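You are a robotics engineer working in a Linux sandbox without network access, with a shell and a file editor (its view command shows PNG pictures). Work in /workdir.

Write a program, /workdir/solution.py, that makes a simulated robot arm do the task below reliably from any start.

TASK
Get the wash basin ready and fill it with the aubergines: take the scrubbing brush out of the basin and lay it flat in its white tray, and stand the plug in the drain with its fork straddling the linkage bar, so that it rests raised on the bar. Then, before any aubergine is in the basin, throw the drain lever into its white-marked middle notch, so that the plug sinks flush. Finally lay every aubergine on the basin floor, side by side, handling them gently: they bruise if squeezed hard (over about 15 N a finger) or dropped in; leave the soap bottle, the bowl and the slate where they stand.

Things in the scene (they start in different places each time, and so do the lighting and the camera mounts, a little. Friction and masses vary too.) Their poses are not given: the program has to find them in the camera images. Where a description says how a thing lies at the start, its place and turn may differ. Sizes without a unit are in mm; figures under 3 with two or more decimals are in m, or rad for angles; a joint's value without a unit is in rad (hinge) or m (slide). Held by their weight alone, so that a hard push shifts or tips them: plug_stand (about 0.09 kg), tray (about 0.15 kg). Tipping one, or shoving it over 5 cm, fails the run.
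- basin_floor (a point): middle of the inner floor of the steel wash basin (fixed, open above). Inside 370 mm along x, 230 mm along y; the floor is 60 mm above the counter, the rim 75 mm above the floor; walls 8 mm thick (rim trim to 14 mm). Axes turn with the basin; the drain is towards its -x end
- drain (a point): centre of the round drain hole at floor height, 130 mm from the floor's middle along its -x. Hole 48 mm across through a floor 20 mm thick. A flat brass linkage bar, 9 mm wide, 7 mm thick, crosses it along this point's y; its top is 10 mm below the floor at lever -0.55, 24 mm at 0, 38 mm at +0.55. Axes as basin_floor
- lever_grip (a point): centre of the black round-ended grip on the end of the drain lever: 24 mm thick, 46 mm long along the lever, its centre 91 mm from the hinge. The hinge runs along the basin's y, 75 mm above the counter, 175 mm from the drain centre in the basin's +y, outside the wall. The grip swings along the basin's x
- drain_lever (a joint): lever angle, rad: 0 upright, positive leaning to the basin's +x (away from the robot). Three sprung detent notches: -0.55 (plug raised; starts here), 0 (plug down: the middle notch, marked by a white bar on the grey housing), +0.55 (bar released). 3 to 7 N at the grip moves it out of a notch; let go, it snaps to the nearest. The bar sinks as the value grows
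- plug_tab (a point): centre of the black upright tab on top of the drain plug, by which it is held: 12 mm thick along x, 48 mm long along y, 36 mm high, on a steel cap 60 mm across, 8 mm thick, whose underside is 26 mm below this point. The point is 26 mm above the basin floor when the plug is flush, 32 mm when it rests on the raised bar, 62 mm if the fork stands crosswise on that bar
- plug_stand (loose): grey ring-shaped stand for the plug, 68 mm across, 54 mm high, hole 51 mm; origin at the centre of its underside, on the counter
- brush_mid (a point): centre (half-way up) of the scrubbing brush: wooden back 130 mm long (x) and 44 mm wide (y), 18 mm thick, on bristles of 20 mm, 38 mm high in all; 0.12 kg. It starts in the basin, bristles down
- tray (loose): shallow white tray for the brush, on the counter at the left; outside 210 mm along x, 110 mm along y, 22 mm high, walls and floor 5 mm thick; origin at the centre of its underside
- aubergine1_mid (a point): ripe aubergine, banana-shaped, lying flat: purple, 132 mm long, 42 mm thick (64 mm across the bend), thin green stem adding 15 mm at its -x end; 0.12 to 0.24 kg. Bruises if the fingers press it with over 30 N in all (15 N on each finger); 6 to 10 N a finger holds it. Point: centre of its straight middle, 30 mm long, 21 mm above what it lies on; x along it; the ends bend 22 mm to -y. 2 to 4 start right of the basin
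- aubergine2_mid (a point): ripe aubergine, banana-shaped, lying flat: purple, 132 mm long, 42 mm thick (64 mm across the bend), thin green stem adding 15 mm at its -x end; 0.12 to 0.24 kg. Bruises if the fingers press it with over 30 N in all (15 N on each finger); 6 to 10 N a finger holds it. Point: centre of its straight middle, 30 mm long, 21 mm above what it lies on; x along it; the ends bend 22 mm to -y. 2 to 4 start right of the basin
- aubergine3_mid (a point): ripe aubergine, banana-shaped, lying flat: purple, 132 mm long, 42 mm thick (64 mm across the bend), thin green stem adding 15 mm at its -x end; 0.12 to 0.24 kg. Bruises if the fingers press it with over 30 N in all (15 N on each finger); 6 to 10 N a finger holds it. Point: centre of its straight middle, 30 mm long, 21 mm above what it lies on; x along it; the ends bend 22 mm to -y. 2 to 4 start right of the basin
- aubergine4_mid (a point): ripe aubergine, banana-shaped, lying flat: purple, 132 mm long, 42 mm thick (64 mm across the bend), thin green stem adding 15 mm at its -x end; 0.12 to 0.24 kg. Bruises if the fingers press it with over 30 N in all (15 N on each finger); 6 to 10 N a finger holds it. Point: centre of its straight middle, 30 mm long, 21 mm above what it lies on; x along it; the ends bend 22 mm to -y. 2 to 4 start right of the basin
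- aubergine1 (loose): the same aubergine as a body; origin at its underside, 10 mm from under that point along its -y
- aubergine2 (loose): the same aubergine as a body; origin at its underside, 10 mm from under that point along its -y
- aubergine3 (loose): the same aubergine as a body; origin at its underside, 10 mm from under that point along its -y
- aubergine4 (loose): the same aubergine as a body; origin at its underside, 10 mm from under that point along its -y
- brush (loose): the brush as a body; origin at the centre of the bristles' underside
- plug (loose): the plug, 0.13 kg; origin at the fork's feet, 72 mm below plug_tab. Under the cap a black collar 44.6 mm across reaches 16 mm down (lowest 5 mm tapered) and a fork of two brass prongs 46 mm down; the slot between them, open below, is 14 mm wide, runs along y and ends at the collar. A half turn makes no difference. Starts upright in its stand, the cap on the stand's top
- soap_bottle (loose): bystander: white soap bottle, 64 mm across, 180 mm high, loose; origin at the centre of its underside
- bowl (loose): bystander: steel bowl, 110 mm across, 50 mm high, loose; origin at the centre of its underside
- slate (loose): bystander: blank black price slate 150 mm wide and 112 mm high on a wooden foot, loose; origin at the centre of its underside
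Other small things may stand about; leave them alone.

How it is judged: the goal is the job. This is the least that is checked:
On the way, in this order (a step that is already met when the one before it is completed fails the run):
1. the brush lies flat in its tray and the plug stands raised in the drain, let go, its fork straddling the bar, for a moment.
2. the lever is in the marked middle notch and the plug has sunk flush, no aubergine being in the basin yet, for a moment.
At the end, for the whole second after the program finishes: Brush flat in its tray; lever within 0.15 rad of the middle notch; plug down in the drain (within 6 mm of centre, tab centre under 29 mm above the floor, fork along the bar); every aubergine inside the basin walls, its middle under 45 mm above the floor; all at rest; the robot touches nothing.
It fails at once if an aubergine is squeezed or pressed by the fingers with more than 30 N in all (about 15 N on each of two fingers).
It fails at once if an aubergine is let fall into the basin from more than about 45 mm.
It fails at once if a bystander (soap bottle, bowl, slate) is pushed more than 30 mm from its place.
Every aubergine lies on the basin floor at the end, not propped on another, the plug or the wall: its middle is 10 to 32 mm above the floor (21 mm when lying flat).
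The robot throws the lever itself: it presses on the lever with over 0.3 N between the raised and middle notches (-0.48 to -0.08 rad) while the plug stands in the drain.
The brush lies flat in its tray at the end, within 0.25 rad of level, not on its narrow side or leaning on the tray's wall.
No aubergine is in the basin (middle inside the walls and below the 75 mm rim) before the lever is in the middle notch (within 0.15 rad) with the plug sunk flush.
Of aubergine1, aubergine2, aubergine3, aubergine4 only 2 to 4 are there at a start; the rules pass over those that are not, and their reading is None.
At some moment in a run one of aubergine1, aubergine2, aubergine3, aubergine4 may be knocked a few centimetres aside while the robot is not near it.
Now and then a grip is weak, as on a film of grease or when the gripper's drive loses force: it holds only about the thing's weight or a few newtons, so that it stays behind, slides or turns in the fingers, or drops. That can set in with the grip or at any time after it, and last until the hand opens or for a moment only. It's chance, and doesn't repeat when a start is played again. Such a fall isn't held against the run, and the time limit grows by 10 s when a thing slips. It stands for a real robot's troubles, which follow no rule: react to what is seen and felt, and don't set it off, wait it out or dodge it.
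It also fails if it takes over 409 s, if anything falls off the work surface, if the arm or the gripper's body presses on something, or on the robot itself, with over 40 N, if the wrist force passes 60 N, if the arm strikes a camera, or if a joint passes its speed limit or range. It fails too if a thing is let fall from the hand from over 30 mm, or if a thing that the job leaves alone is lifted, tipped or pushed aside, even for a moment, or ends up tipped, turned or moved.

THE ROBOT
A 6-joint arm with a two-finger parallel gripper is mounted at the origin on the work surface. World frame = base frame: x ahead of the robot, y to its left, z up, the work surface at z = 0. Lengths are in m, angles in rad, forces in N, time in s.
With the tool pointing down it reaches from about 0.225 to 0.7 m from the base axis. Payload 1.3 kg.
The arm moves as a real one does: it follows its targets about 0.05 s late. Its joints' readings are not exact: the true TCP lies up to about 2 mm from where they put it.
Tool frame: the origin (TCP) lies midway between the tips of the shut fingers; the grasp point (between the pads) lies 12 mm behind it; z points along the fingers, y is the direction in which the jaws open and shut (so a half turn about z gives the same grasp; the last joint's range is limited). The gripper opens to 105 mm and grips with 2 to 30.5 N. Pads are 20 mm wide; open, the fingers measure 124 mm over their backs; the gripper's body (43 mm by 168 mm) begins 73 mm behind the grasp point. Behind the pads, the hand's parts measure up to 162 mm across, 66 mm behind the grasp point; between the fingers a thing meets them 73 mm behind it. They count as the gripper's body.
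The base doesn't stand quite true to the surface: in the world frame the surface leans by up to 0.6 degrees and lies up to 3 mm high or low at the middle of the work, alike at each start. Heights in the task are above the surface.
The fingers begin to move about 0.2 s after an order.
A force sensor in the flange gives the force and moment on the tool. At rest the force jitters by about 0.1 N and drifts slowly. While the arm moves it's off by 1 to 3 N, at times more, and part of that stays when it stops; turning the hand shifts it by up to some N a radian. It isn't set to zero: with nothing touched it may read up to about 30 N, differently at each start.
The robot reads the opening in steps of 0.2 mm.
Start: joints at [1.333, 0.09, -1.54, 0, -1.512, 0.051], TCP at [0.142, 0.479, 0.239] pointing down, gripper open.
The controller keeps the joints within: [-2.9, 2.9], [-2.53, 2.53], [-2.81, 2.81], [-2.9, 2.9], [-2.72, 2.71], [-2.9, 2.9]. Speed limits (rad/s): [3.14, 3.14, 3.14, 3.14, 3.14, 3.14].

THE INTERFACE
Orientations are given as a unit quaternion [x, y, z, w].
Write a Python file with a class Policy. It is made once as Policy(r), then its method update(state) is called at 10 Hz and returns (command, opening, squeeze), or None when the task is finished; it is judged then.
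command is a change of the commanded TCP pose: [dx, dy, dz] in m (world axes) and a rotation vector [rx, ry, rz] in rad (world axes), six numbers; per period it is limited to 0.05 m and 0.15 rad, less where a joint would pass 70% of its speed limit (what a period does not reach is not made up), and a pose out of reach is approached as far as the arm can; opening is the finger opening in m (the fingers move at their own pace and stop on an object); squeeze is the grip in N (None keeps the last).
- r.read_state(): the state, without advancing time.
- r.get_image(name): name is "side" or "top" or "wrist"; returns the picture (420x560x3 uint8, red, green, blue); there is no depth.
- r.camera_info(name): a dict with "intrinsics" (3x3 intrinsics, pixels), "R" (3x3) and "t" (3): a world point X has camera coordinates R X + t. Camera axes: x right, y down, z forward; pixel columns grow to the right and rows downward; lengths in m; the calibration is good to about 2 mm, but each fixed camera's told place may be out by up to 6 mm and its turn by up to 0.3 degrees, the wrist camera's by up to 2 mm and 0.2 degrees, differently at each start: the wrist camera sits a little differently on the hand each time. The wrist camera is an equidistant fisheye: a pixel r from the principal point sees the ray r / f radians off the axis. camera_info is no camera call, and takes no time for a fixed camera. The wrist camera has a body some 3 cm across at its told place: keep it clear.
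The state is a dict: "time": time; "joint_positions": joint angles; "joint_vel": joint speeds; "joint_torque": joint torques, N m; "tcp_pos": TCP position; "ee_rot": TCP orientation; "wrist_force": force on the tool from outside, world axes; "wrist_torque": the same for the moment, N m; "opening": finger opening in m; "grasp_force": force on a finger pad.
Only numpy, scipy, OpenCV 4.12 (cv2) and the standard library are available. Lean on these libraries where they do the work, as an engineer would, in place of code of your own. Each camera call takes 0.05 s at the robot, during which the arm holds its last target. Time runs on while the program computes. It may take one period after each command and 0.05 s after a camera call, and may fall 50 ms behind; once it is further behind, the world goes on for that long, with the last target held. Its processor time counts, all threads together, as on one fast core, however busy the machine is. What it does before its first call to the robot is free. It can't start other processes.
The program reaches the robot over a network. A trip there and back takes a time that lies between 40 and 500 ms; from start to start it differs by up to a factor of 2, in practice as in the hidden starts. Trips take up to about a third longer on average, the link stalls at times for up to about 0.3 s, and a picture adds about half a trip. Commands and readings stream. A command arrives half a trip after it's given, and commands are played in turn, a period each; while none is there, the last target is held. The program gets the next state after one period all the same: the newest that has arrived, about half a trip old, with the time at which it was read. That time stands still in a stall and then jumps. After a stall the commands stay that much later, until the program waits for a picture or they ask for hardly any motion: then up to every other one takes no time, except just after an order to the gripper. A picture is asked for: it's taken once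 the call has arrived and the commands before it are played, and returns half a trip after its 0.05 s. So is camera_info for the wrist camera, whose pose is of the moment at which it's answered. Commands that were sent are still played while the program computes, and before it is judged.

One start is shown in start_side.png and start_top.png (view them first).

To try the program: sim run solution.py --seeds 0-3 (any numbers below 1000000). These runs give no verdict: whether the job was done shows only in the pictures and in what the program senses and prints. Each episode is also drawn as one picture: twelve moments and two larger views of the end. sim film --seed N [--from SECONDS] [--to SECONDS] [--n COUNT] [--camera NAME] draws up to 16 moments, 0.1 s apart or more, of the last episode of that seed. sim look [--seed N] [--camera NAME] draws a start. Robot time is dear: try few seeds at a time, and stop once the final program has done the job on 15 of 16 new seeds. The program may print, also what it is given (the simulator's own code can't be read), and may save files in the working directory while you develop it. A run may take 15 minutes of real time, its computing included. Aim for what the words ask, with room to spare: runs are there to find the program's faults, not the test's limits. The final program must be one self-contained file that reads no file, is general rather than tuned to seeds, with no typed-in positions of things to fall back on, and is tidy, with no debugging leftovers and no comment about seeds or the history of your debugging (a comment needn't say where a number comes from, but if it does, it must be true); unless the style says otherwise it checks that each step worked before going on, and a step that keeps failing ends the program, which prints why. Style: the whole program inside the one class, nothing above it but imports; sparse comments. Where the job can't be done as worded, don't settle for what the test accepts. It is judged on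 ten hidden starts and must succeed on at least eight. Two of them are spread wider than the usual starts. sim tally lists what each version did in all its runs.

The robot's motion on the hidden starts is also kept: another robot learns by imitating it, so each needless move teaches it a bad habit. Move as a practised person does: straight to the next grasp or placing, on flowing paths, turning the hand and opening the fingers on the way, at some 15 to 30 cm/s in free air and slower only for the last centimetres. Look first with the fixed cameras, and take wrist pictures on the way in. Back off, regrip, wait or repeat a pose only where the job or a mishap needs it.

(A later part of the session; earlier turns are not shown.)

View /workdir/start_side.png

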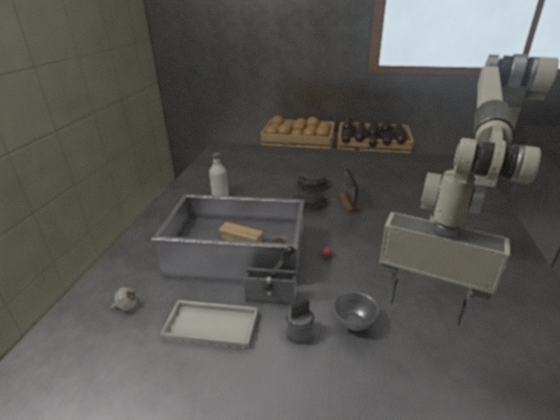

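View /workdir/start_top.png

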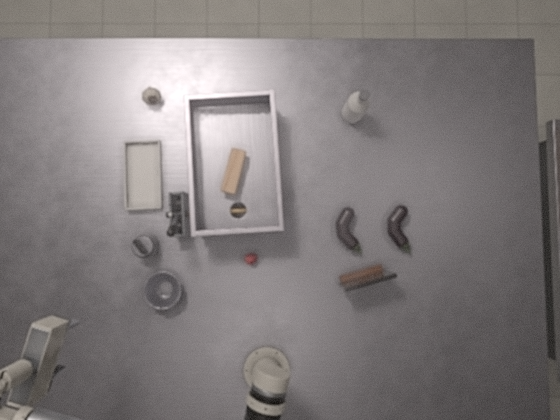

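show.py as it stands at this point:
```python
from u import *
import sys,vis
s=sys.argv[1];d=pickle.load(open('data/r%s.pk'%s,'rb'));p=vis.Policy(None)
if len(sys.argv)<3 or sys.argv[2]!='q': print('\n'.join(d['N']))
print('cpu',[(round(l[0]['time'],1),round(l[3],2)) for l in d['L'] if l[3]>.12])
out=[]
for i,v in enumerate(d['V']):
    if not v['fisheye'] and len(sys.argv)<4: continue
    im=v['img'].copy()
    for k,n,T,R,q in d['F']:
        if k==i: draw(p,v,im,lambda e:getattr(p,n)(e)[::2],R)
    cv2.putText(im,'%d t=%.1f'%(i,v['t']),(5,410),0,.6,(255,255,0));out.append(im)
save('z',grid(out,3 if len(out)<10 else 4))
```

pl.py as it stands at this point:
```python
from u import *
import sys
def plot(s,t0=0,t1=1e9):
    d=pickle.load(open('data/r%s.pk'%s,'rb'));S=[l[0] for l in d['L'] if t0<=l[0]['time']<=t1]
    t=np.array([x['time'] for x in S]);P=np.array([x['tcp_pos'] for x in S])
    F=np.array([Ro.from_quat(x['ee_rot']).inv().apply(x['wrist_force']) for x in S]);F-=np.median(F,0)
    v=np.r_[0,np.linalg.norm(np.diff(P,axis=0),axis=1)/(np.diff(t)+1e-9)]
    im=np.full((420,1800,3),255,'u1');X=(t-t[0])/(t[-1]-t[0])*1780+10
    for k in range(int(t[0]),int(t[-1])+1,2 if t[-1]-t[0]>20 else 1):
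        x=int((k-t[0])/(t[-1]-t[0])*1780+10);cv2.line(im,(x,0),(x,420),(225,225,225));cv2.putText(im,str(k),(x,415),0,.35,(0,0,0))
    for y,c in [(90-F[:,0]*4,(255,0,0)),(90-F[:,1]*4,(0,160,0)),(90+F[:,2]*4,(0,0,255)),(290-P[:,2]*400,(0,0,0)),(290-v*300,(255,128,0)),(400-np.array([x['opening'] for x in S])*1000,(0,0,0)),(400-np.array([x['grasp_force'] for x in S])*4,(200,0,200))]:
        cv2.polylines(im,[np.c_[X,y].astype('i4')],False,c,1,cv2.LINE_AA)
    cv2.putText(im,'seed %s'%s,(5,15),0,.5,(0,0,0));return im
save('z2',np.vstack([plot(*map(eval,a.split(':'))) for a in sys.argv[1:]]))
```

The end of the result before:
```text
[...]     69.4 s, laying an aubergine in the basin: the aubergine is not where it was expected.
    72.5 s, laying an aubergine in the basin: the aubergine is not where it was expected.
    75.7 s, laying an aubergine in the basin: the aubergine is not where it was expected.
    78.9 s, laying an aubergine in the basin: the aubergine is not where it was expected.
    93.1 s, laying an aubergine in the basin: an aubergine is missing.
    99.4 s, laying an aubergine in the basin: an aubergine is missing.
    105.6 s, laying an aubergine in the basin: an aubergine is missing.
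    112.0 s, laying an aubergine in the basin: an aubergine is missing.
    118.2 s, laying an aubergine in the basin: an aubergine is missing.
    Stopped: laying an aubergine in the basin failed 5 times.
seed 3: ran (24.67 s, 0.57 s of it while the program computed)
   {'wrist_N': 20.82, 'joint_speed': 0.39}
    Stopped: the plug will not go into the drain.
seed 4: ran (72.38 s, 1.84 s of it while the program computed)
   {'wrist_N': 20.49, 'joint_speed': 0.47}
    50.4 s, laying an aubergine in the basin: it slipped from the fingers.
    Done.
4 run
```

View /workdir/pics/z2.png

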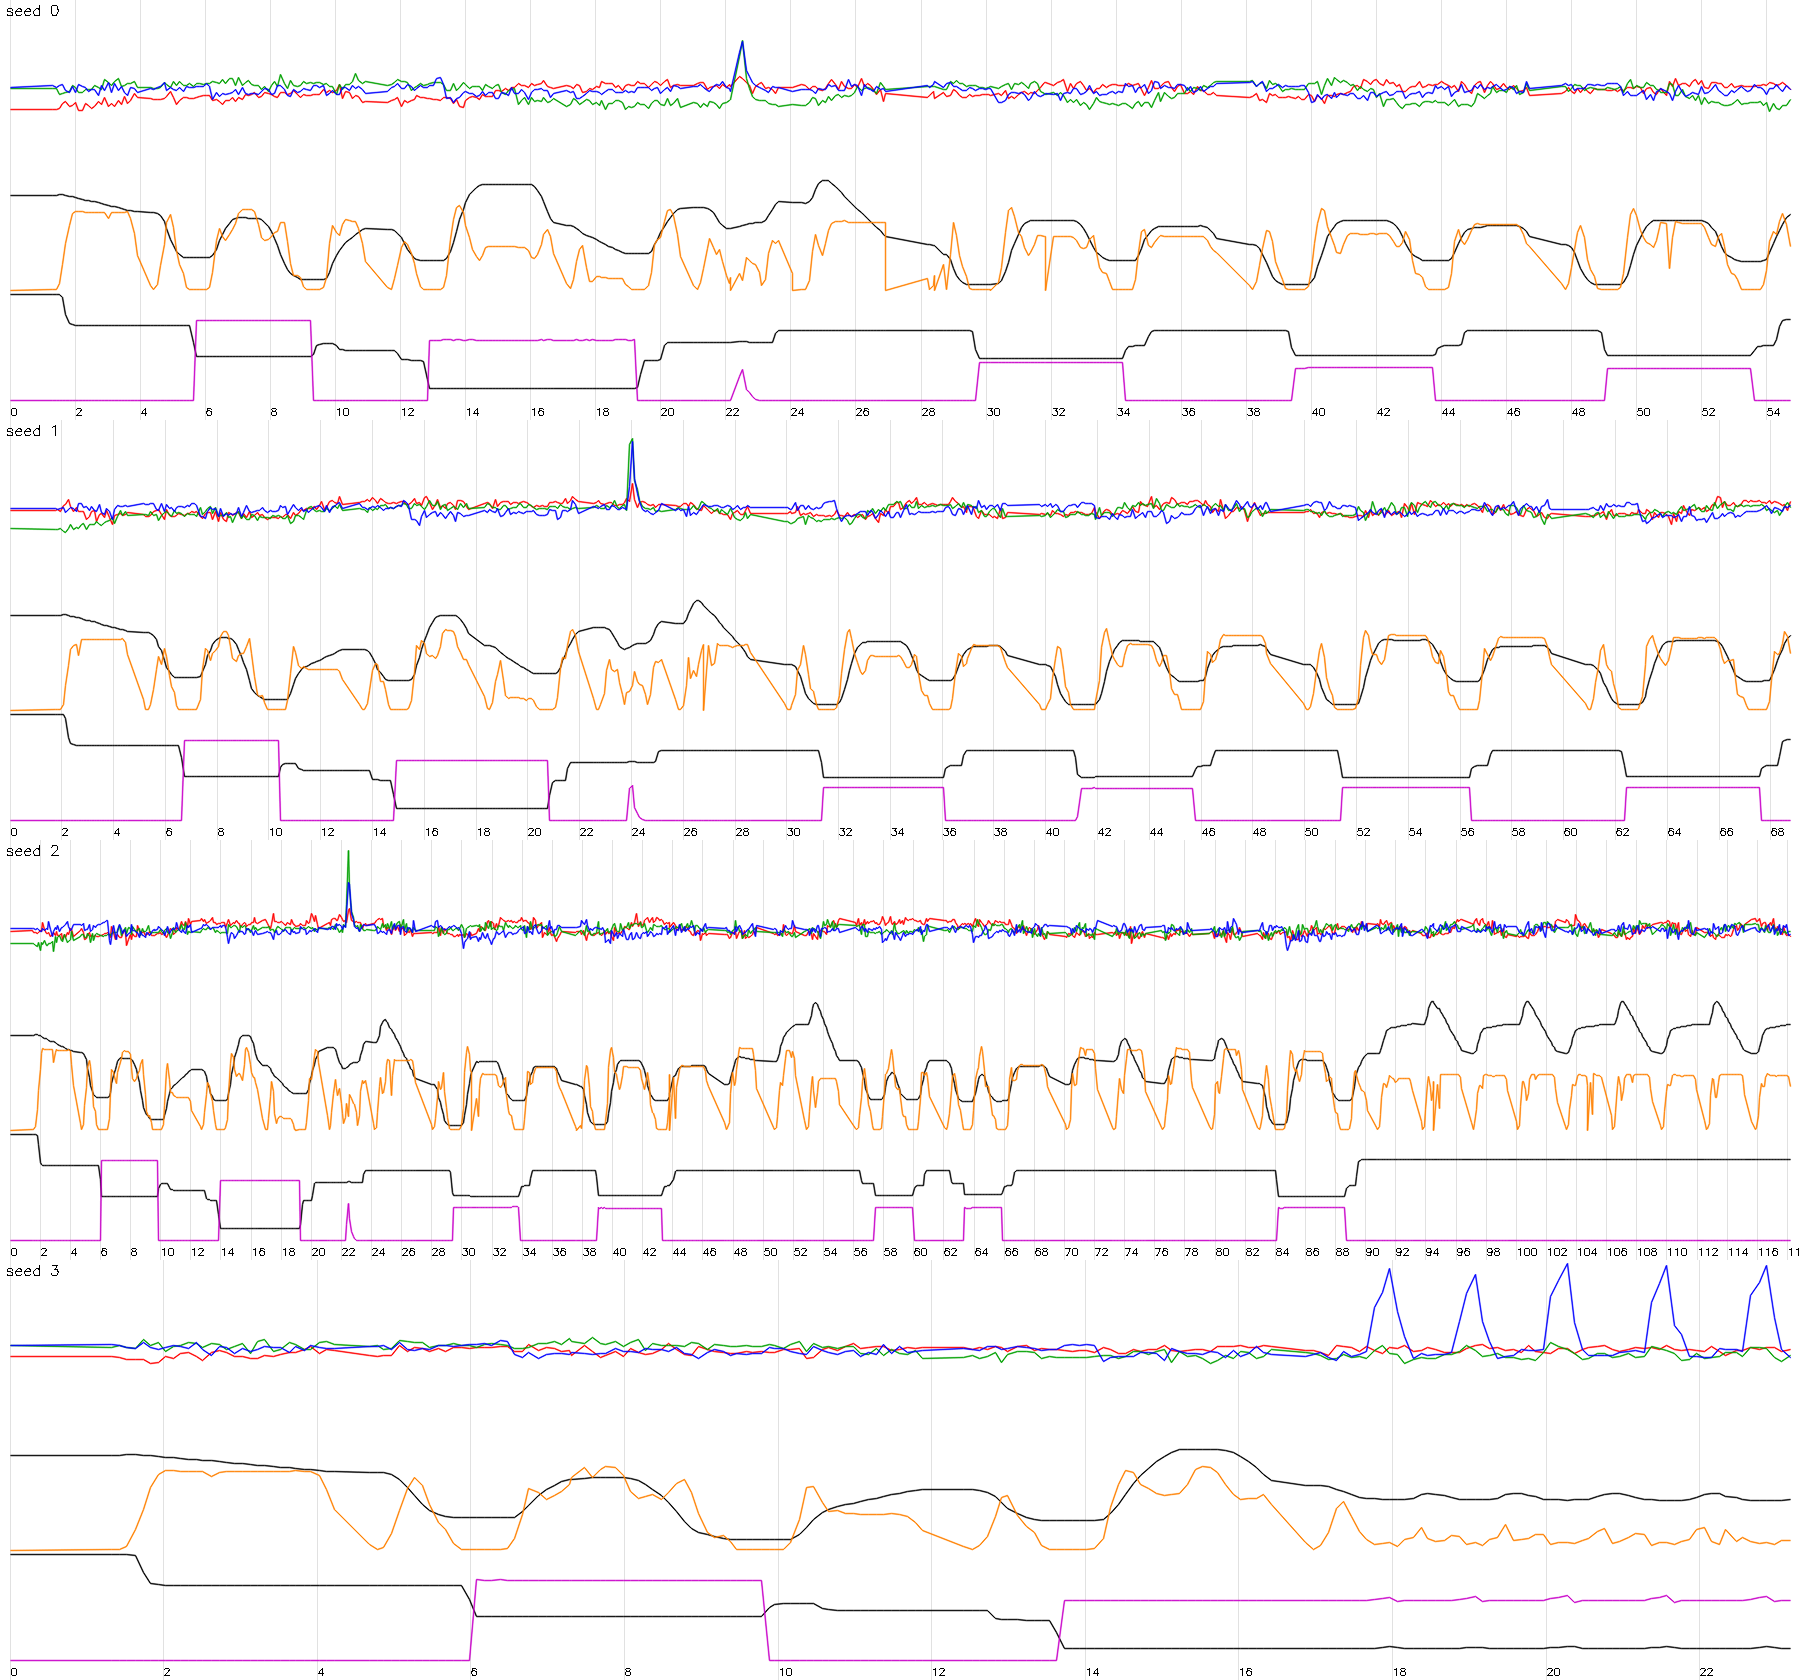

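```bash
cd /workdir; python3 show.py 3; cp pics/z.png pics/z2.png; python3 show.py 2 | grep -v travel | head -120
```

View /workdir/pics/z2.png

View /workdir/pics/z.png

```text
0.0 cand 0.0608 0.0333 0.6267 [ 0.461  -0.3105  0.021 ]
0.0 cand 0.0591 0.0288 0.6214 [ 0.617  -0.3615  0.021 ]
0.0 travel 0.0179 0.2359 [0.2985 0.0826]
4.6 brush [0.6402 0.0146 0.06  ] 0.128 0.044 0.9762
4.6 grip 0.0 0.0 0.033 0.033
4.6 travel 0.0248 0.1918 [0.0863 0.033 ]
6.2 picked 0.0438 19.9994 [ 0.0007  0.0005 -0.0005]
6.2 travel 0.006 0.176 [0.033  0.0594]
9.8 travel 0.0253 0.15 [0.0594 0.0533]
12.3 brush [0.5889 0.3434 0.005 ] 0.134 0.044 0.4792
12.3 plug 0.9802 0.595 [ 0.0152 -0.0019 -0.    ]
12.3 grip 0.0 0.0 0.0653 0.0653
12.3 travel 0.0516 0.1503 [0.1098 0.0653]
13.8 picked 0.012 14.9828 [-0.0007 -0.0002 -0.0009]
13.8 travel 0.0071 0.249 [0.0653 0.023 ]
16.8 held [-0.      0.0014 -0.0012] [ 0.004 -0.    -0.   ] 0.72
16.8 drain [-0.0024  0.0017  0.    ] 0.4125
17.9 insert [ 0.0038 -0.0004  0.0361] 1.0
19.0 insert [0.0024 0.0004 0.0356] 1.0
20.2 insert [0.0044 0.0008 0.0343] 1.0
21.5 insert [0.0044 0.0004 0.0333] 1.0
22.8 insert [0.0037 0.0006 0.0327] 1.0
cpu [(0.0, 0.59)]
0.0 cand 0.0747 0.0471 0.621 [ 0.617  -0.3474  0.021 ]
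0.0 cand 0.0708 0.0445 0.6052 [ 0.485  -0.4224  0.021 ]
0.0 cand 0.0641 0.0443 0.4503 [ 0.665  -0.2424  0.021 ]
4.6 brush [0.5852 0.0166 0.06  ] 0.126 0.044 0.7083
4.6 grip 0.0 0.0 0.0383 0.0383
6.2 picked 0.0438 19.9841 [ 0.0007  0.0003 -0.0003]
12.5 brush [0.6164 0.3394 0.005 ] 0.134 0.046 0.6042
12.5 plug 1.2671 0.6942 [-0.001 -0.001 -0.   ]
12.5 grip 0.0 0.0 0.0392 0.0392
14.0 picked 0.012 14.9949 [-0.0004 -0.0001 -0.0006]
16.8 held [-0.0004  0.0003 -0.0021] [0.0047 0.     0.    ] 0.7067
16.8 drain [-0.0001  0.0014  0.    ] 0.8875
18.8 insert [-0.0005  0.0001 -0.0013] 0.0
21.0 seated 0.8187 0.6198 [-0.0041  0.002   0.0339] -0.0046
24.0 lever [0.     0.4375 0.    ] [4.6671 3.8541 4.3689]
24.0 seated 1.1988 0.6721 [-0.0026 -0.0029  0.025 ] 0.0181
27.3 cand 0.096 0.0662 0.7 [ 0.6069 -0.3476  0.021 ]
27.3 cand 0.0855 0.0599 0.5645 [ 0.6489 -0.2396  0.021 ]
27.3 aub [ 0.6057 -0.3452  0.021 ] -0.1621 0.5694
27.3 aub [ 0.6523 -0.2415  0.021 ] -0.08 0.5522
27.3 cand 0.0706 0.0453 0.6296 [ 0.482  -0.4242  0.021 ]
27.3 cand 0.0693 0.0437 0.5859 [ 0.608  -0.3492  0.021 ]
27.3 grip 0.0 0.0 0.0104 0.0104
29.6 picked 0.0445 8.1284 [-0.0004 -0.0006 -0.002 ]
33.4 laid [-0.0002 -0.0007 -0.0014] 0.0 [-0.062   0.      0.0225]
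36.9 cand 0.0976 0.0629 0.688 [ 0.6087 -0.3482  0.021 ]
36.9 aub [ 0.6067 -0.3467  0.021 ] -0.1764 0.4306
36.9 cand 0.0761 0.0581 0.6778 [0.4979 0.0182 0.081 ]
36.9 cand 0.0721 0.0469 0.5984 [ 0.482  -0.4212  0.021 ]
36.9 grip 0.0 0.0 0.0616 0.0616
39.1 picked 0.0447 7.9163 [-0.0012 -0.0006 -0.0021]
42.9 laid [-0.0008 -0.0006 -0.0013] 0.0 [0.007  0.     0.0225]
46.8 cand 0.1029 0.0649 0.7 [ 0.482  -0.4242  0.021 ]
46.8 aub [ 0.4801 -0.4235  0.021 ] 0.0291 0.5652
46.8 cand 0.073 0.0565 0.5245 [0.4979 0.0182 0.081 ]
46.8 cand 0.0729 0.0541 0.5221 [0.5704 0.0202 0.081 ]
46.8 cand 0.0301 0.0131 0.4784 [ 0.5082 -0.031   0.081 ]
49.9 cand 0.0919 0.0632 0.7 [0.5707 0.0232 0.081 ]
49.9 cand 0.0844 0.0667 0.6493 [0.5023 0.0328 0.081 ]
49.9 cand 0.0433 0.031 0.6347 [ 0.5085 -0.0281  0.081 ]
49.9 aub [0.5706 0.0229 0.081 ] -1.6595 0.4583
49.9 aub [0.5012 0.0317 0.081 ] -1.7265 0.5231
49.9 aub [ 0.5144 -0.0287  0.081 ] 3.1396 0.2222
49.9 cand 0.0612 0.0642 0.6026 [0.4782 0.02   0.021 ]
49.9 cand 0.0584 0.0535 0.5962 [ 0.5352 -0.001   0.021 ]
49.9 cand 0.0526 0.0456 0.6277 [0.5412 0.068  0.021 ]
49.9 cand 0.0469 0.041 0.5621 [0.4572 0.074  0.021 ]
49.9 cand 0.0437 0.0107 0.4996 [0.4881 0.0734 0.081 ]
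49.9 cand 0.0709 0.0446 0.6076 [ 0.482  -0.4212  0.021 ]
52.2 cand 0.0745 0.0562 0.5095 [0.5704 0.0202 0.081 ]
52.2 cand 0.0712 0.0547 0.534 [0.5017 0.0268 0.081 ]
52.2 cand 0.0308 0.0105 0.4672 [ 0.5079 -0.034   0.081 ]
52.2 cand 0.0688 0.043 0.5968 [ 0.482  -0.4242  0.021 ]
55.4 cand 0.0914 0.0605 0.7 [0.5026 0.0358 0.081 ]
55.4 cand 0.0752 0.0469 0.7 [0.5707 0.0232 0.081 ]
55.4 aub [0.5023 0.0333 0.081 ] -1.7062 0.5278
55.4 aub [0.5724 0.0242 0.081 ] -1.6866 0.5323
55.4 cand 0.0613 0.054 0.6714 [0.5947 0.0208 0.021 ]
55.4 cand 0.0606 0.059 0.7 [0.5077 0.0328 0.021 ]
55.4 cand 0.0542 0.0147 0.5909 [ 0.5111 -0.0012  0.081 ]
55.4 cand 0.0689 0.0445 0.6328 [ 0.482  -0.4242  0.021 ]
55.4 grip 4.0 1.0 0.0098 0.0027
57.5 picked 0.0443 8.1025 [0.0009 0.0004 0.0006]
59.5 laid [0.0005 0.0002 0.0004] 0.0 [0.073  0.     0.0225]
61.4 cand 0.095 0.0621 0.7 [0.571  0.0262 0.081 ]
61.4 cand 0.092 0.0588 0.7 [0.6367 0.0199 0.081 ]
61.4 aub [0.5705 0.0262 0.081 ] -1.6523 0.5735
61.4 aub [0.6374 0.02   0.081 ] -1.6896 0.5846
61.4 cand 0.0662 0.0621 0.7 [0.5694 0.0212 0.021 ]
61.4 cand 0.0626 0.0459 0.7 [0.6324 0.0572 0.021 ]
61.4 cand 0.0523 0.0281 0.5866 [0.6264 0.0002 0.021 ]
61.4 cand 0.0374 0.0213 0.6475 [0.5484 0.0992 0.021 ]
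61.4 cand 0.0581 0.0282 0.5854 [ 0.5798 -0.0078  0.081 ]
61.4 cand 0.0739 0.0446 0.6141 [ 0.482  -0.4212  0.021 ]
61.4 grip 0.0 1.0 0.0072 0.0012
63.5 picked 0.0453 7.9402 [-0.0008  0.0009 -0.0015]
65.4 laid [-0.0007  0.0007 -0.0008] 0.0 [0.136  0.     0.0225]
69.4 cand 0.1028 0.0649 0.7 [ 0.482  -0.4212  0.021 ]
69.4 aub [ 0.4804 -0.4226  0.021 ] 0.0139 0.4306
69.4 cand 0.0719 0.0541 0.6403 [0.6053 0.038  0.081 ]
69.4 cand 0.0715 0.0543 0.542 [ 0.6977 -0.0041  0.081 ]
72.5 cand 0.0904 0.0581 0.7 [0.6094 0.0496 0.081 ]
72.5 aub [0.6088 0.0488 0.081 ] -1.6849 0.4722
72.5 cand 0.0629 0.0551 0.7 [0.6129 0.053  0.021 ]
72.5 cand 0.0711 0.0534 0.5717 [0.6985 0.0049 0.081 ]
72.5 cand 0.0631 0.0372 0.6808 [0.6106 0.0616 0.081 ]
72.5 cand 0.0726 0.0444 0.628 [ 0.482  -0.4212  0.021 ]
75.7 cand 0.1024 0.0653 0.7 [ 0.482  -0.4212  0.021 ]
75.7 aub [ 0.4801 -0.4232  0.021 ] 0.0296 0.4714
75.7 cand 0.0735 0.0539 0.5811 [0.6985 0.0049 0.081 ]
75.7 cand 0.0701 0.0515 0.647 [0.6053 0.038  0.081 ]
78.9 cand 0.0898 0.0582 0.7 [0.6094 0.0496 0.081 ]
78.9 aub [0.6087 0.049  0.081 ] -1.6835 0.4444
78.9 cand 0.0624 0.0557 0.7 [0.6129 0.053  0.021 ]
78.9 cand 0.0684 0.0511 0.5431 [ 0.6977 -0.0041  0.081 ]
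78.9 cand 0.0618 0.0347 0.6749 [0.6106 0.0616 0.081 ]
78.9 cand 0.0682 0.043 0.628 [ 0.482  -0.4242  0.021 ]
82.2 cand 0.1017 0.0644 0.7 [ 0.482  -0.4212  0.021 ]
82.2 aub [ 0.4802 -0.4229  0.021 ] 0.0188 0.4167
82.2 cand 0.0731 0.0542 0.5736 [0.6985 0.0049 0.081 ]
82.2 cand 0.0708 0.0532 0.6759 [0.6091 0.0466 0.081 ]
82.2 grip 0.0 0.0 0.1906 0.1906
84.3 picked 0.0436 7.9636 [ 0.0002  0.0001 -0.0012]
88.2 laid [ 0.0003  0.0001 -0.0008] 0.0 [-0.07    0.05    0.0225]
90.5 cand 0.0957 0.0662 0.7 [0.6097 0.0526 0.081 ]
90.5 cand 0.0817 0.0625 0.5875 [0.6988 0.0079 0.081 ]
90.5 cand 0.0811 0.0617 0.6678 [0.5012 0.0842 0.081 ]
90.5 cand 0.0383 0.0144 0.5989 [0.5424 0.0109 0.081 ]
90.5 aub [0.6078 0.0519 0.081 ] -1.7011 0.5139
90.5 aub [0.6973 0.0113 0.081 ] -1.6409 0.4861
90.5 aub [0.5014 0.0859 0.081 ] -0.9077 0.4444
90.5 aub [0.5419 0.0102 0.081 ] 2.7694 0.1389
93.1 cand 0.0731 0.0559 0.6567 [0.6053 0.038  0.081 ]
93.1 cand 0.0706 0.0515 0.5477 [ 0.6977 -0.0041  0.081 ]
93.1 cand 0.0595 0.0408 0.6151 [0.509  0.0714 0.081 ]
96.8 cand 0.0963 0.0654 0.7 [0.6097 0.0526 0.081 ]
96.8 cand 0.0858 0.0642 0.5362 [0.6991 0.0108 0.081 ]
96.8 cand 0.0791 0.063 0.653 [0.5015 0.0871 0.081 ]
96.8 cand 0.0384 0.0164 0.6278 [0.5424 0.0109 0.081 ]
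96.8 aub [0.6082 0.0521 0.081 ] -1.6951 0.4306
```

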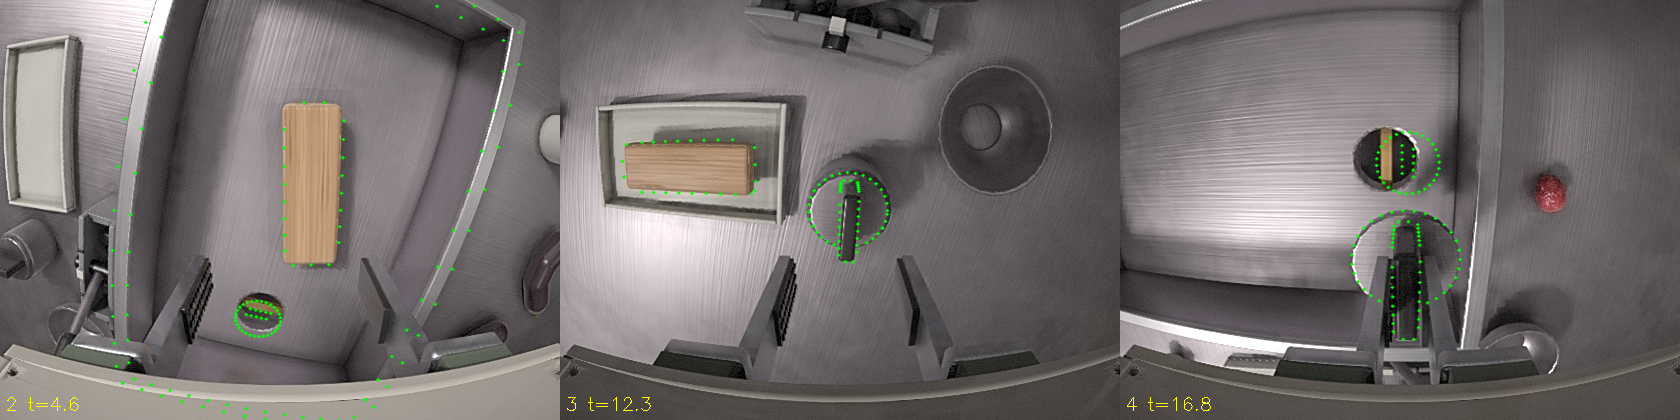

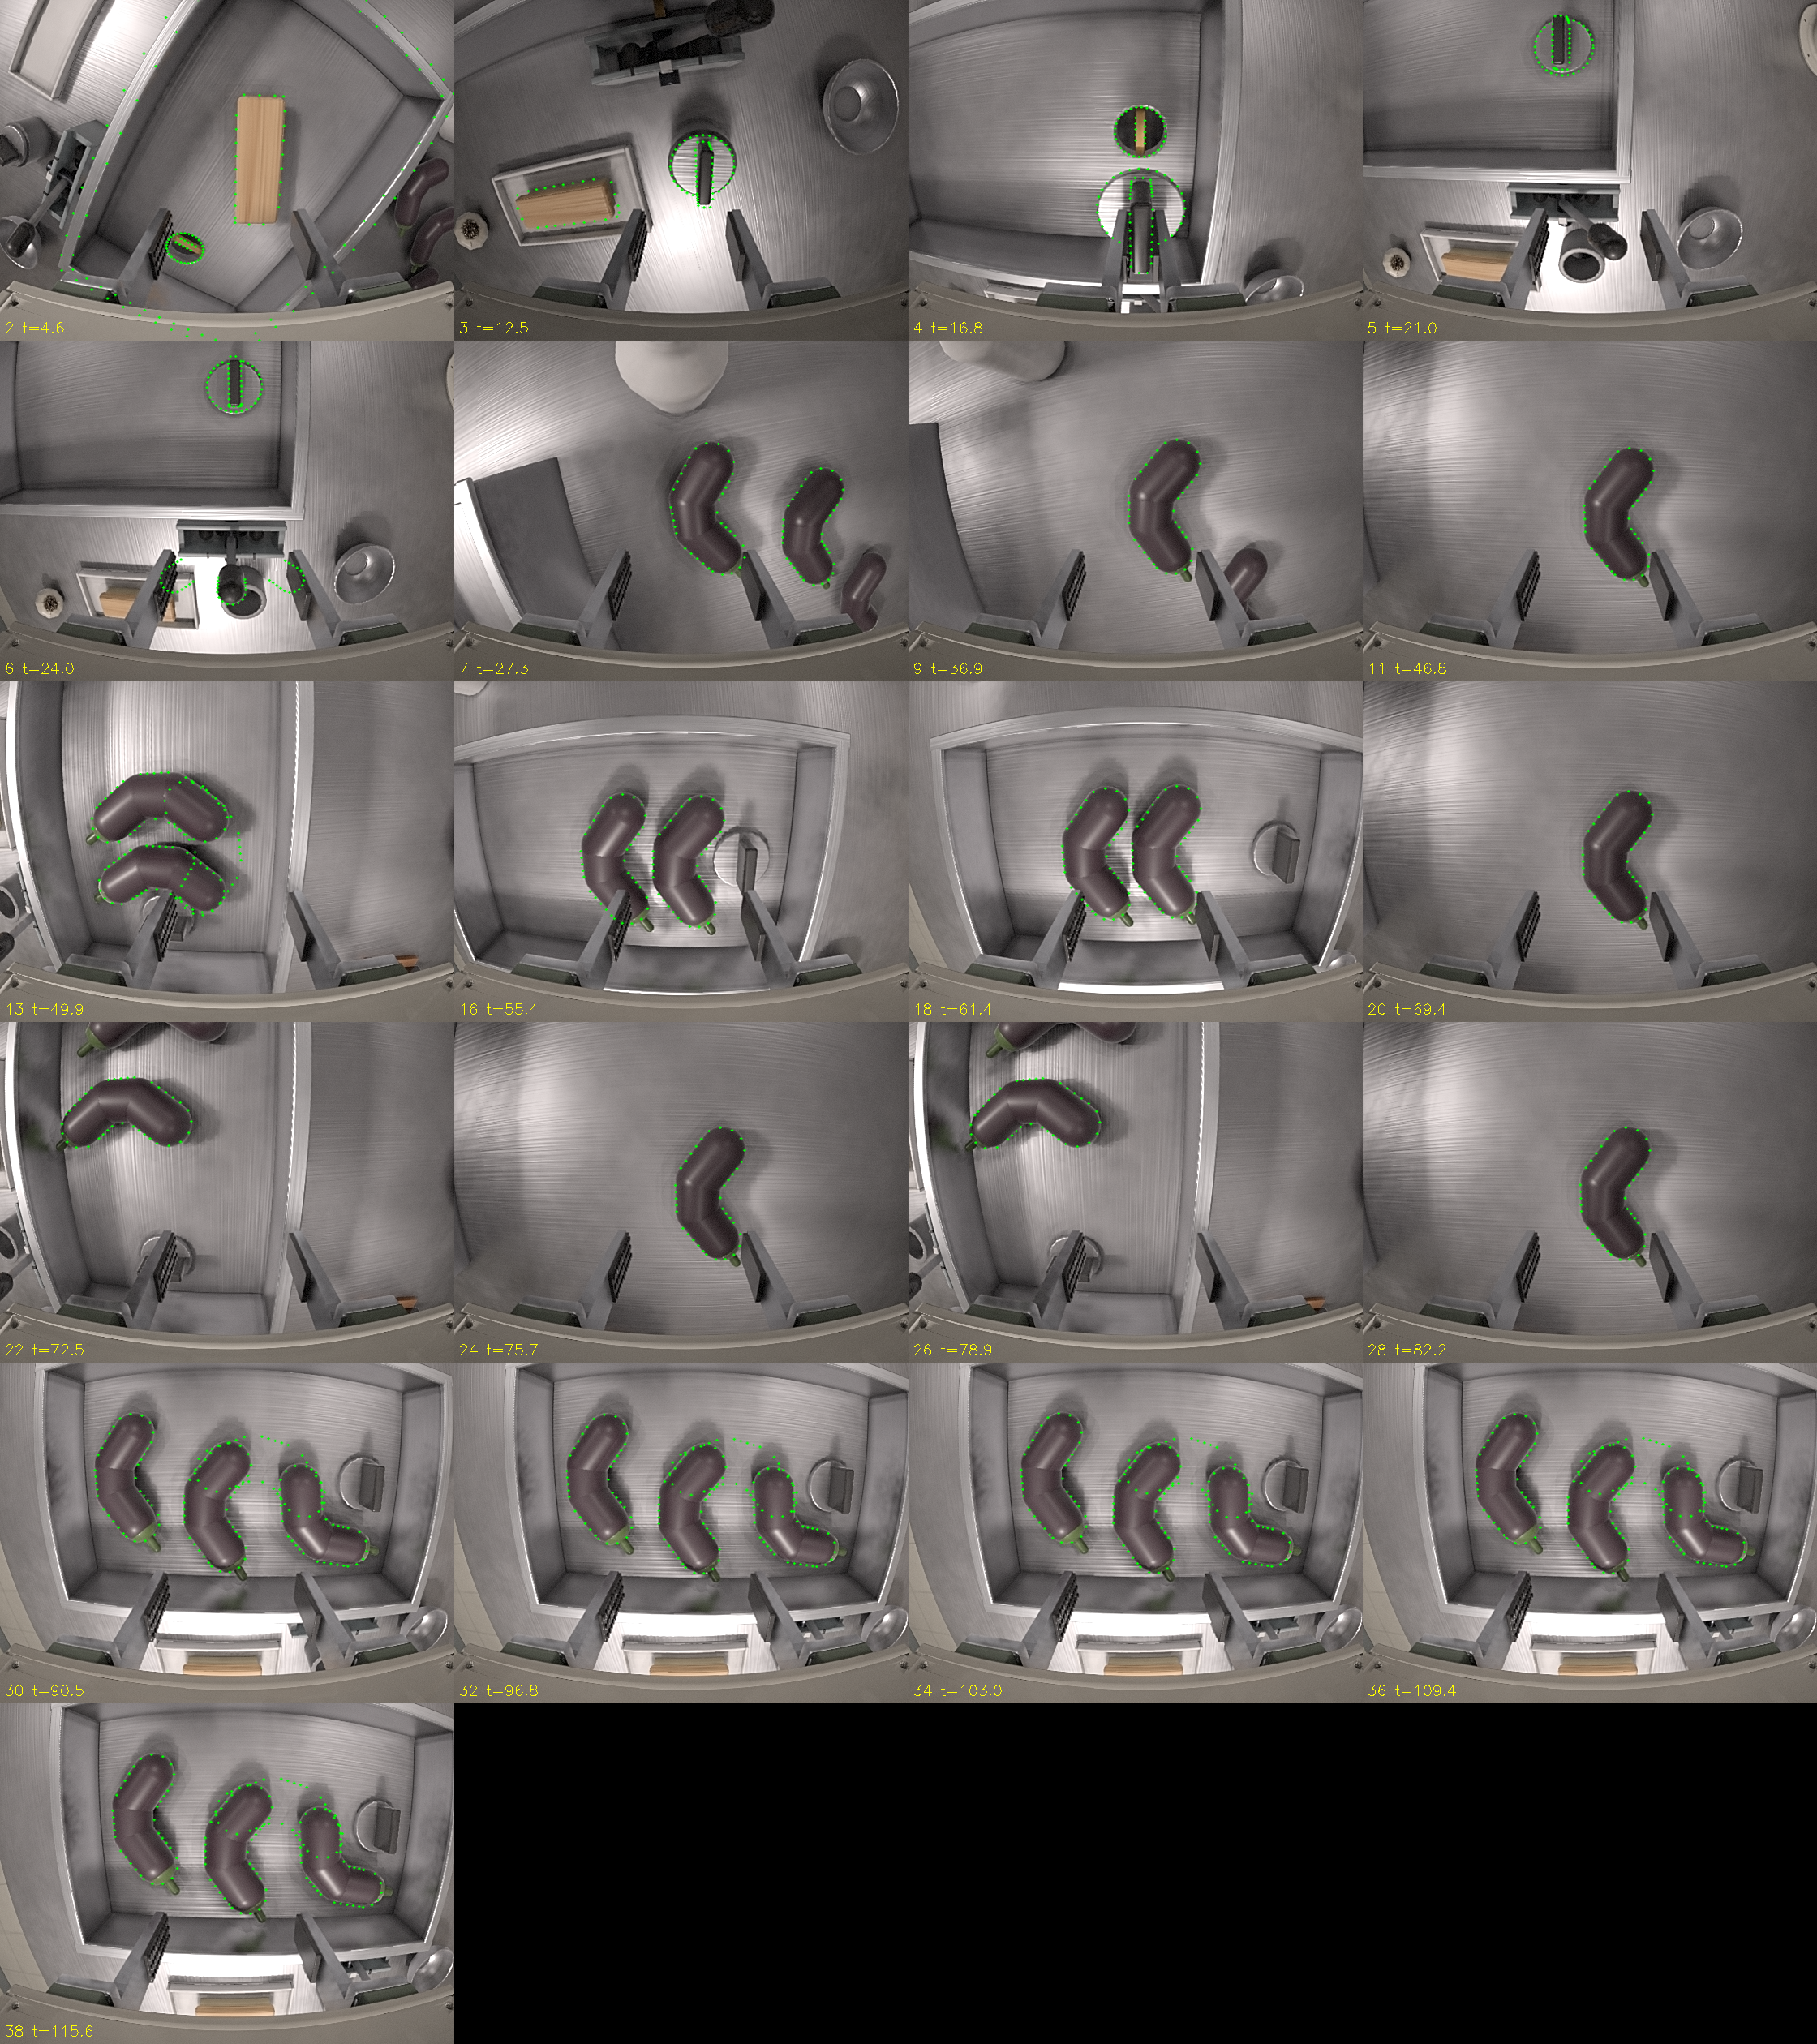

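```bash
cd /workdir; python3 show.py 4 | grep -v -e cand | sed -n '1,200p'; python3 pl.py 4:44:60; python3 show.py 1 | grep -e held -e drain -e seated -e grip -e laid -e travel; python3 show.py 4 q
```

View /workdir/pics/z2.png

View /workdir/pics/z.png

```text
0.0 travel 0.0151 0.2359 [0.3074 0.0591]
4.9 brush [0.6862 0.0404 0.06  ] 0.124 0.042 0.6667
4.9 grip 0.0 0.0 0.0245 0.0245
4.9 travel 0.0095 0.1919 [0.0622 0.0245]
6.7 picked 0.0438 19.9626 [ 0.0008 -0.0003 -0.0006]
6.7 travel 0.0058 0.176 [0.0245 0.0347]
10.2 travel 0.0197 0.15 [0.0347 0.0533]
13.0 brush [0.629  0.3358 0.005 ] 0.138 0.044 0.5417
13.0 plug 0.814 0.5167 [-0.0072 -0.0035  0.    ]
13.0 grip 0.0 0.0 0.0686 0.0686
13.0 travel 0.0599 0.1496 [0.1041 0.0686]
14.6 picked 0.012 14.9947 [-0.0002 -0.      0.0001]
14.6 travel 0.0033 0.264 [0.0686 0.023 ]
17.8 held [-0.0001  0.0029 -0.0026] [-0.0016  0.      0.    ] 0.9189
17.8 drain [-0.0005 -0.0023 -0.    ] 0.9125
19.7 insert [-0.0004 -0.0001  0.0004] 0.0
20.1 travel 0.002 0.205 [0.0139 0.0492]
21.8 seated 0.6416 0.5207 [ 0.0019 -0.0013  0.0294] -0.0038
21.8 travel 0.0286 0.2045 [0.0695 0.0415]
23.6 travel 0.0352 0.2163 [0.0502 0.08  ]
24.9 lever [0.     0.2812 0.    ] [4.1812 3.9582 4.3784]
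24.9 seated 0.8131 0.7131 [-0.002  -0.0026  0.0235] 0.0285
24.9 travel 0.0089 0.2724 [0.0572 0.0483]
28.2 aub [ 0.5814 -0.2253  0.021 ] 0.2135 0.4366
28.2 aub [ 0.6214 -0.3486  0.021 ] -0.5544 0.1389
28.2 grip 0.0 0.0 0.0217 0.0217
28.2 travel 0.0067 0.1111 [0.0475 0.0217]
30.4 picked 0.0434 8.0254 [-0.0012 -0.0007 -0.0022]
30.4 travel 0.0031 0.17 [0.0217 0.0133]
34.1 laid [-0.0008 -0.     -0.0017] 0.0 [-0.068  -0.      0.0225]
34.5 travel 0.002 0.155 [0.0059 0.0706]
37.6 aub [ 0.4111 -0.3648  0.021 ] 0.013 0.5694
37.6 aub [ 0.4015 -0.2512  0.021 ] -0.1083 0.5238
37.6 grip 0.0 0.0 0.0474 0.0474
37.6 travel 0.0324 0.1089 [0.0755 0.0474]
39.9 picked 0.0427 7.8447 [-0.0008 -0.0001 -0.0011]
39.9 travel 0.0029 0.17 [0.0223 0.008 ]
43.6 laid [-0.0006 -0.0002 -0.0006] 0.0 [-0.002  -0.      0.0225]
44.0 travel 0.002 0.155 [0.006  0.0706]
47.2 aub [ 0.5993 -0.3649  0.021 ] 0.119 0.5238
47.2 grip 0.0 0.0 0.0782 0.0782
47.2 travel 0.0632 0.1108 [0.101  0.0782]
49.3 picked 0.0432 8.0584 [-0.0011 -0.0009 -0.0019]
49.3 travel 0.0021 0.17 [0.0419 0.008 ]
50.4 travel 0.0557 0.1717 [0.0845 0.0707]
52.0 aub [ 0.5989 -0.3638  0.021 ] 0.0968 0.4861
52.0 grip 0.0 0.0 0.0787 0.0787
52.0 travel 0.0645 0.1094 [0.104  0.0787]
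54.2 picked 0.0438 8.1111 [-0.0003 -0.0002 -0.0012]
54.2 travel 0.0033 0.17 [0.0442 0.008 ]
58.3 laid [-0.0002 -0.0003 -0.0006] 0.0 [ 0.064  -0.      0.0225]
58.7 travel 0.002 0.155 [0.006  0.0705]
62.2 aub [ 0.4096 -0.3681  0.021 ] 0.0544 0.5294
62.2 grip 0.0 0.0 0.075 0.075
62.2 travel 0.06 0.1103 [0.0973 0.075 ]
64.5 picked 0.0425 8.0088 [-0.0012 -0.0003 -0.0016]
64.5 travel 0.0019 0.17 [0.0659 0.008 ]
68.8 laid [-0.0015 -0.     -0.0025] 0.0 [ 0.133  -0.      0.0225]
69.2 travel 0.002 0.19 [0.0061 0.0799]
70.9 aub [0.7106 0.0049 0.081 ] -1.5839 0.4583
70.9 aub [0.5774 0.0123 0.081 ] -1.6569 0.5972
70.9 aub [0.6447 0.009  0.081 ] -1.602 0.4722
70.9 aub [ 0.7771 -0.0053  0.081 ] -1.6523 0.5
cpu [(0.0, 0.72), (27.8, 0.31), (37.0, 0.29), (46.8, 0.26), (51.6, 0.27), (61.8, 0.29)]
0.0 travel 0.0261 0.2359 [0.2313 0.0872]
5.0 grip 0.0 0.0 0.03 0.03
5.0 travel 0.0241 0.1916 [0.0872 0.03  ]
6.8 travel 0.002 0.176 [0.03   0.0142]
10.2 travel 0.002 0.15 [0.0142 0.0533]
13.3 grip 0.0 0.0 0.085 0.085
13.3 travel 0.0754 0.1502 [0.1313 0.085 ]
15.0 travel 0.0035 0.234 [0.085 0.023]
18.2 held [ 0.0015  0.0025 -0.0019] [-0.0024  0.      0.    ] 0.7692
18.2 drain [ 0.0018 -0.003   0.    ] 0.9
20.6 travel 0.002 0.205 [0.0125 0.0492]
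22.4 seated 0.8079 0.686 [-0.0012 -0.0026  0.0241] 0.0724
22.4 travel 0.0286 0.2046 [0.0696 0.0415]
24.2 travel 0.0352 0.2163 [0.0502 0.08  ]
25.6 seated 1.0053 0.7459 [-0.0015 -0.0042  0.025 ] 0.0194
25.6 travel 0.0126 0.271 [0.0568 0.0722]
29.1 grip 0.0 0.0 0.0461 0.0461
29.1 travel 0.0311 0.1102 [0.0771 0.0461]
31.5 travel 0.0066 0.17 [0.0216 0.0133]
35.5 laid [-0.0004 -0.0008 -0.001 ] 0.0 [-0.068   0.      0.0225]
35.9 travel 0.002 0.155 [0.0059 0.0705]
39.0 grip 0.0 0.0 0.0887 0.0887
39.0 travel 0.0778 0.1105 [0.1271 0.0887]
41.5 travel 0.0029 0.17 [0.0887 0.008 ]
45.2 laid [-0.0009  0.0003 -0.0013] 0.0 [-0.002  -0.      0.0225]
45.6 travel 0.002 0.155 [0.006  0.0706]
49.2 grip 0.0 0.0 0.068 0.068
49.2 travel 0.053 0.1101 [0.1057 0.068 ]
51.5 travel 0.002 0.17 [0.0007 0.008 ]
55.9 laid [-0.0004  0.0004 -0.0016] 0.0 [0.064  0.     0.0225]
56.2 travel 0.002 0.155 [0.006  0.0705]
60.1 grip 0.0 0.0 0.0769 0.0769
60.1 travel 0.0619 0.1096 [0.1419 0.0769]
62.5 travel 0.002 0.17 [0.0563 0.008 ]
67.0 laid [-0.0005  0.     -0.0008] 0.0 [0.13   0.     0.0225]
67.4 travel 0.002 0.19 [0.006  0.0799]
cpu [(0.0, 0.72), (27.8, 0.31), (37.0, 0.29), (46.8, 0.26), (51.6, 0.27), (61.8, 0.29)]
```

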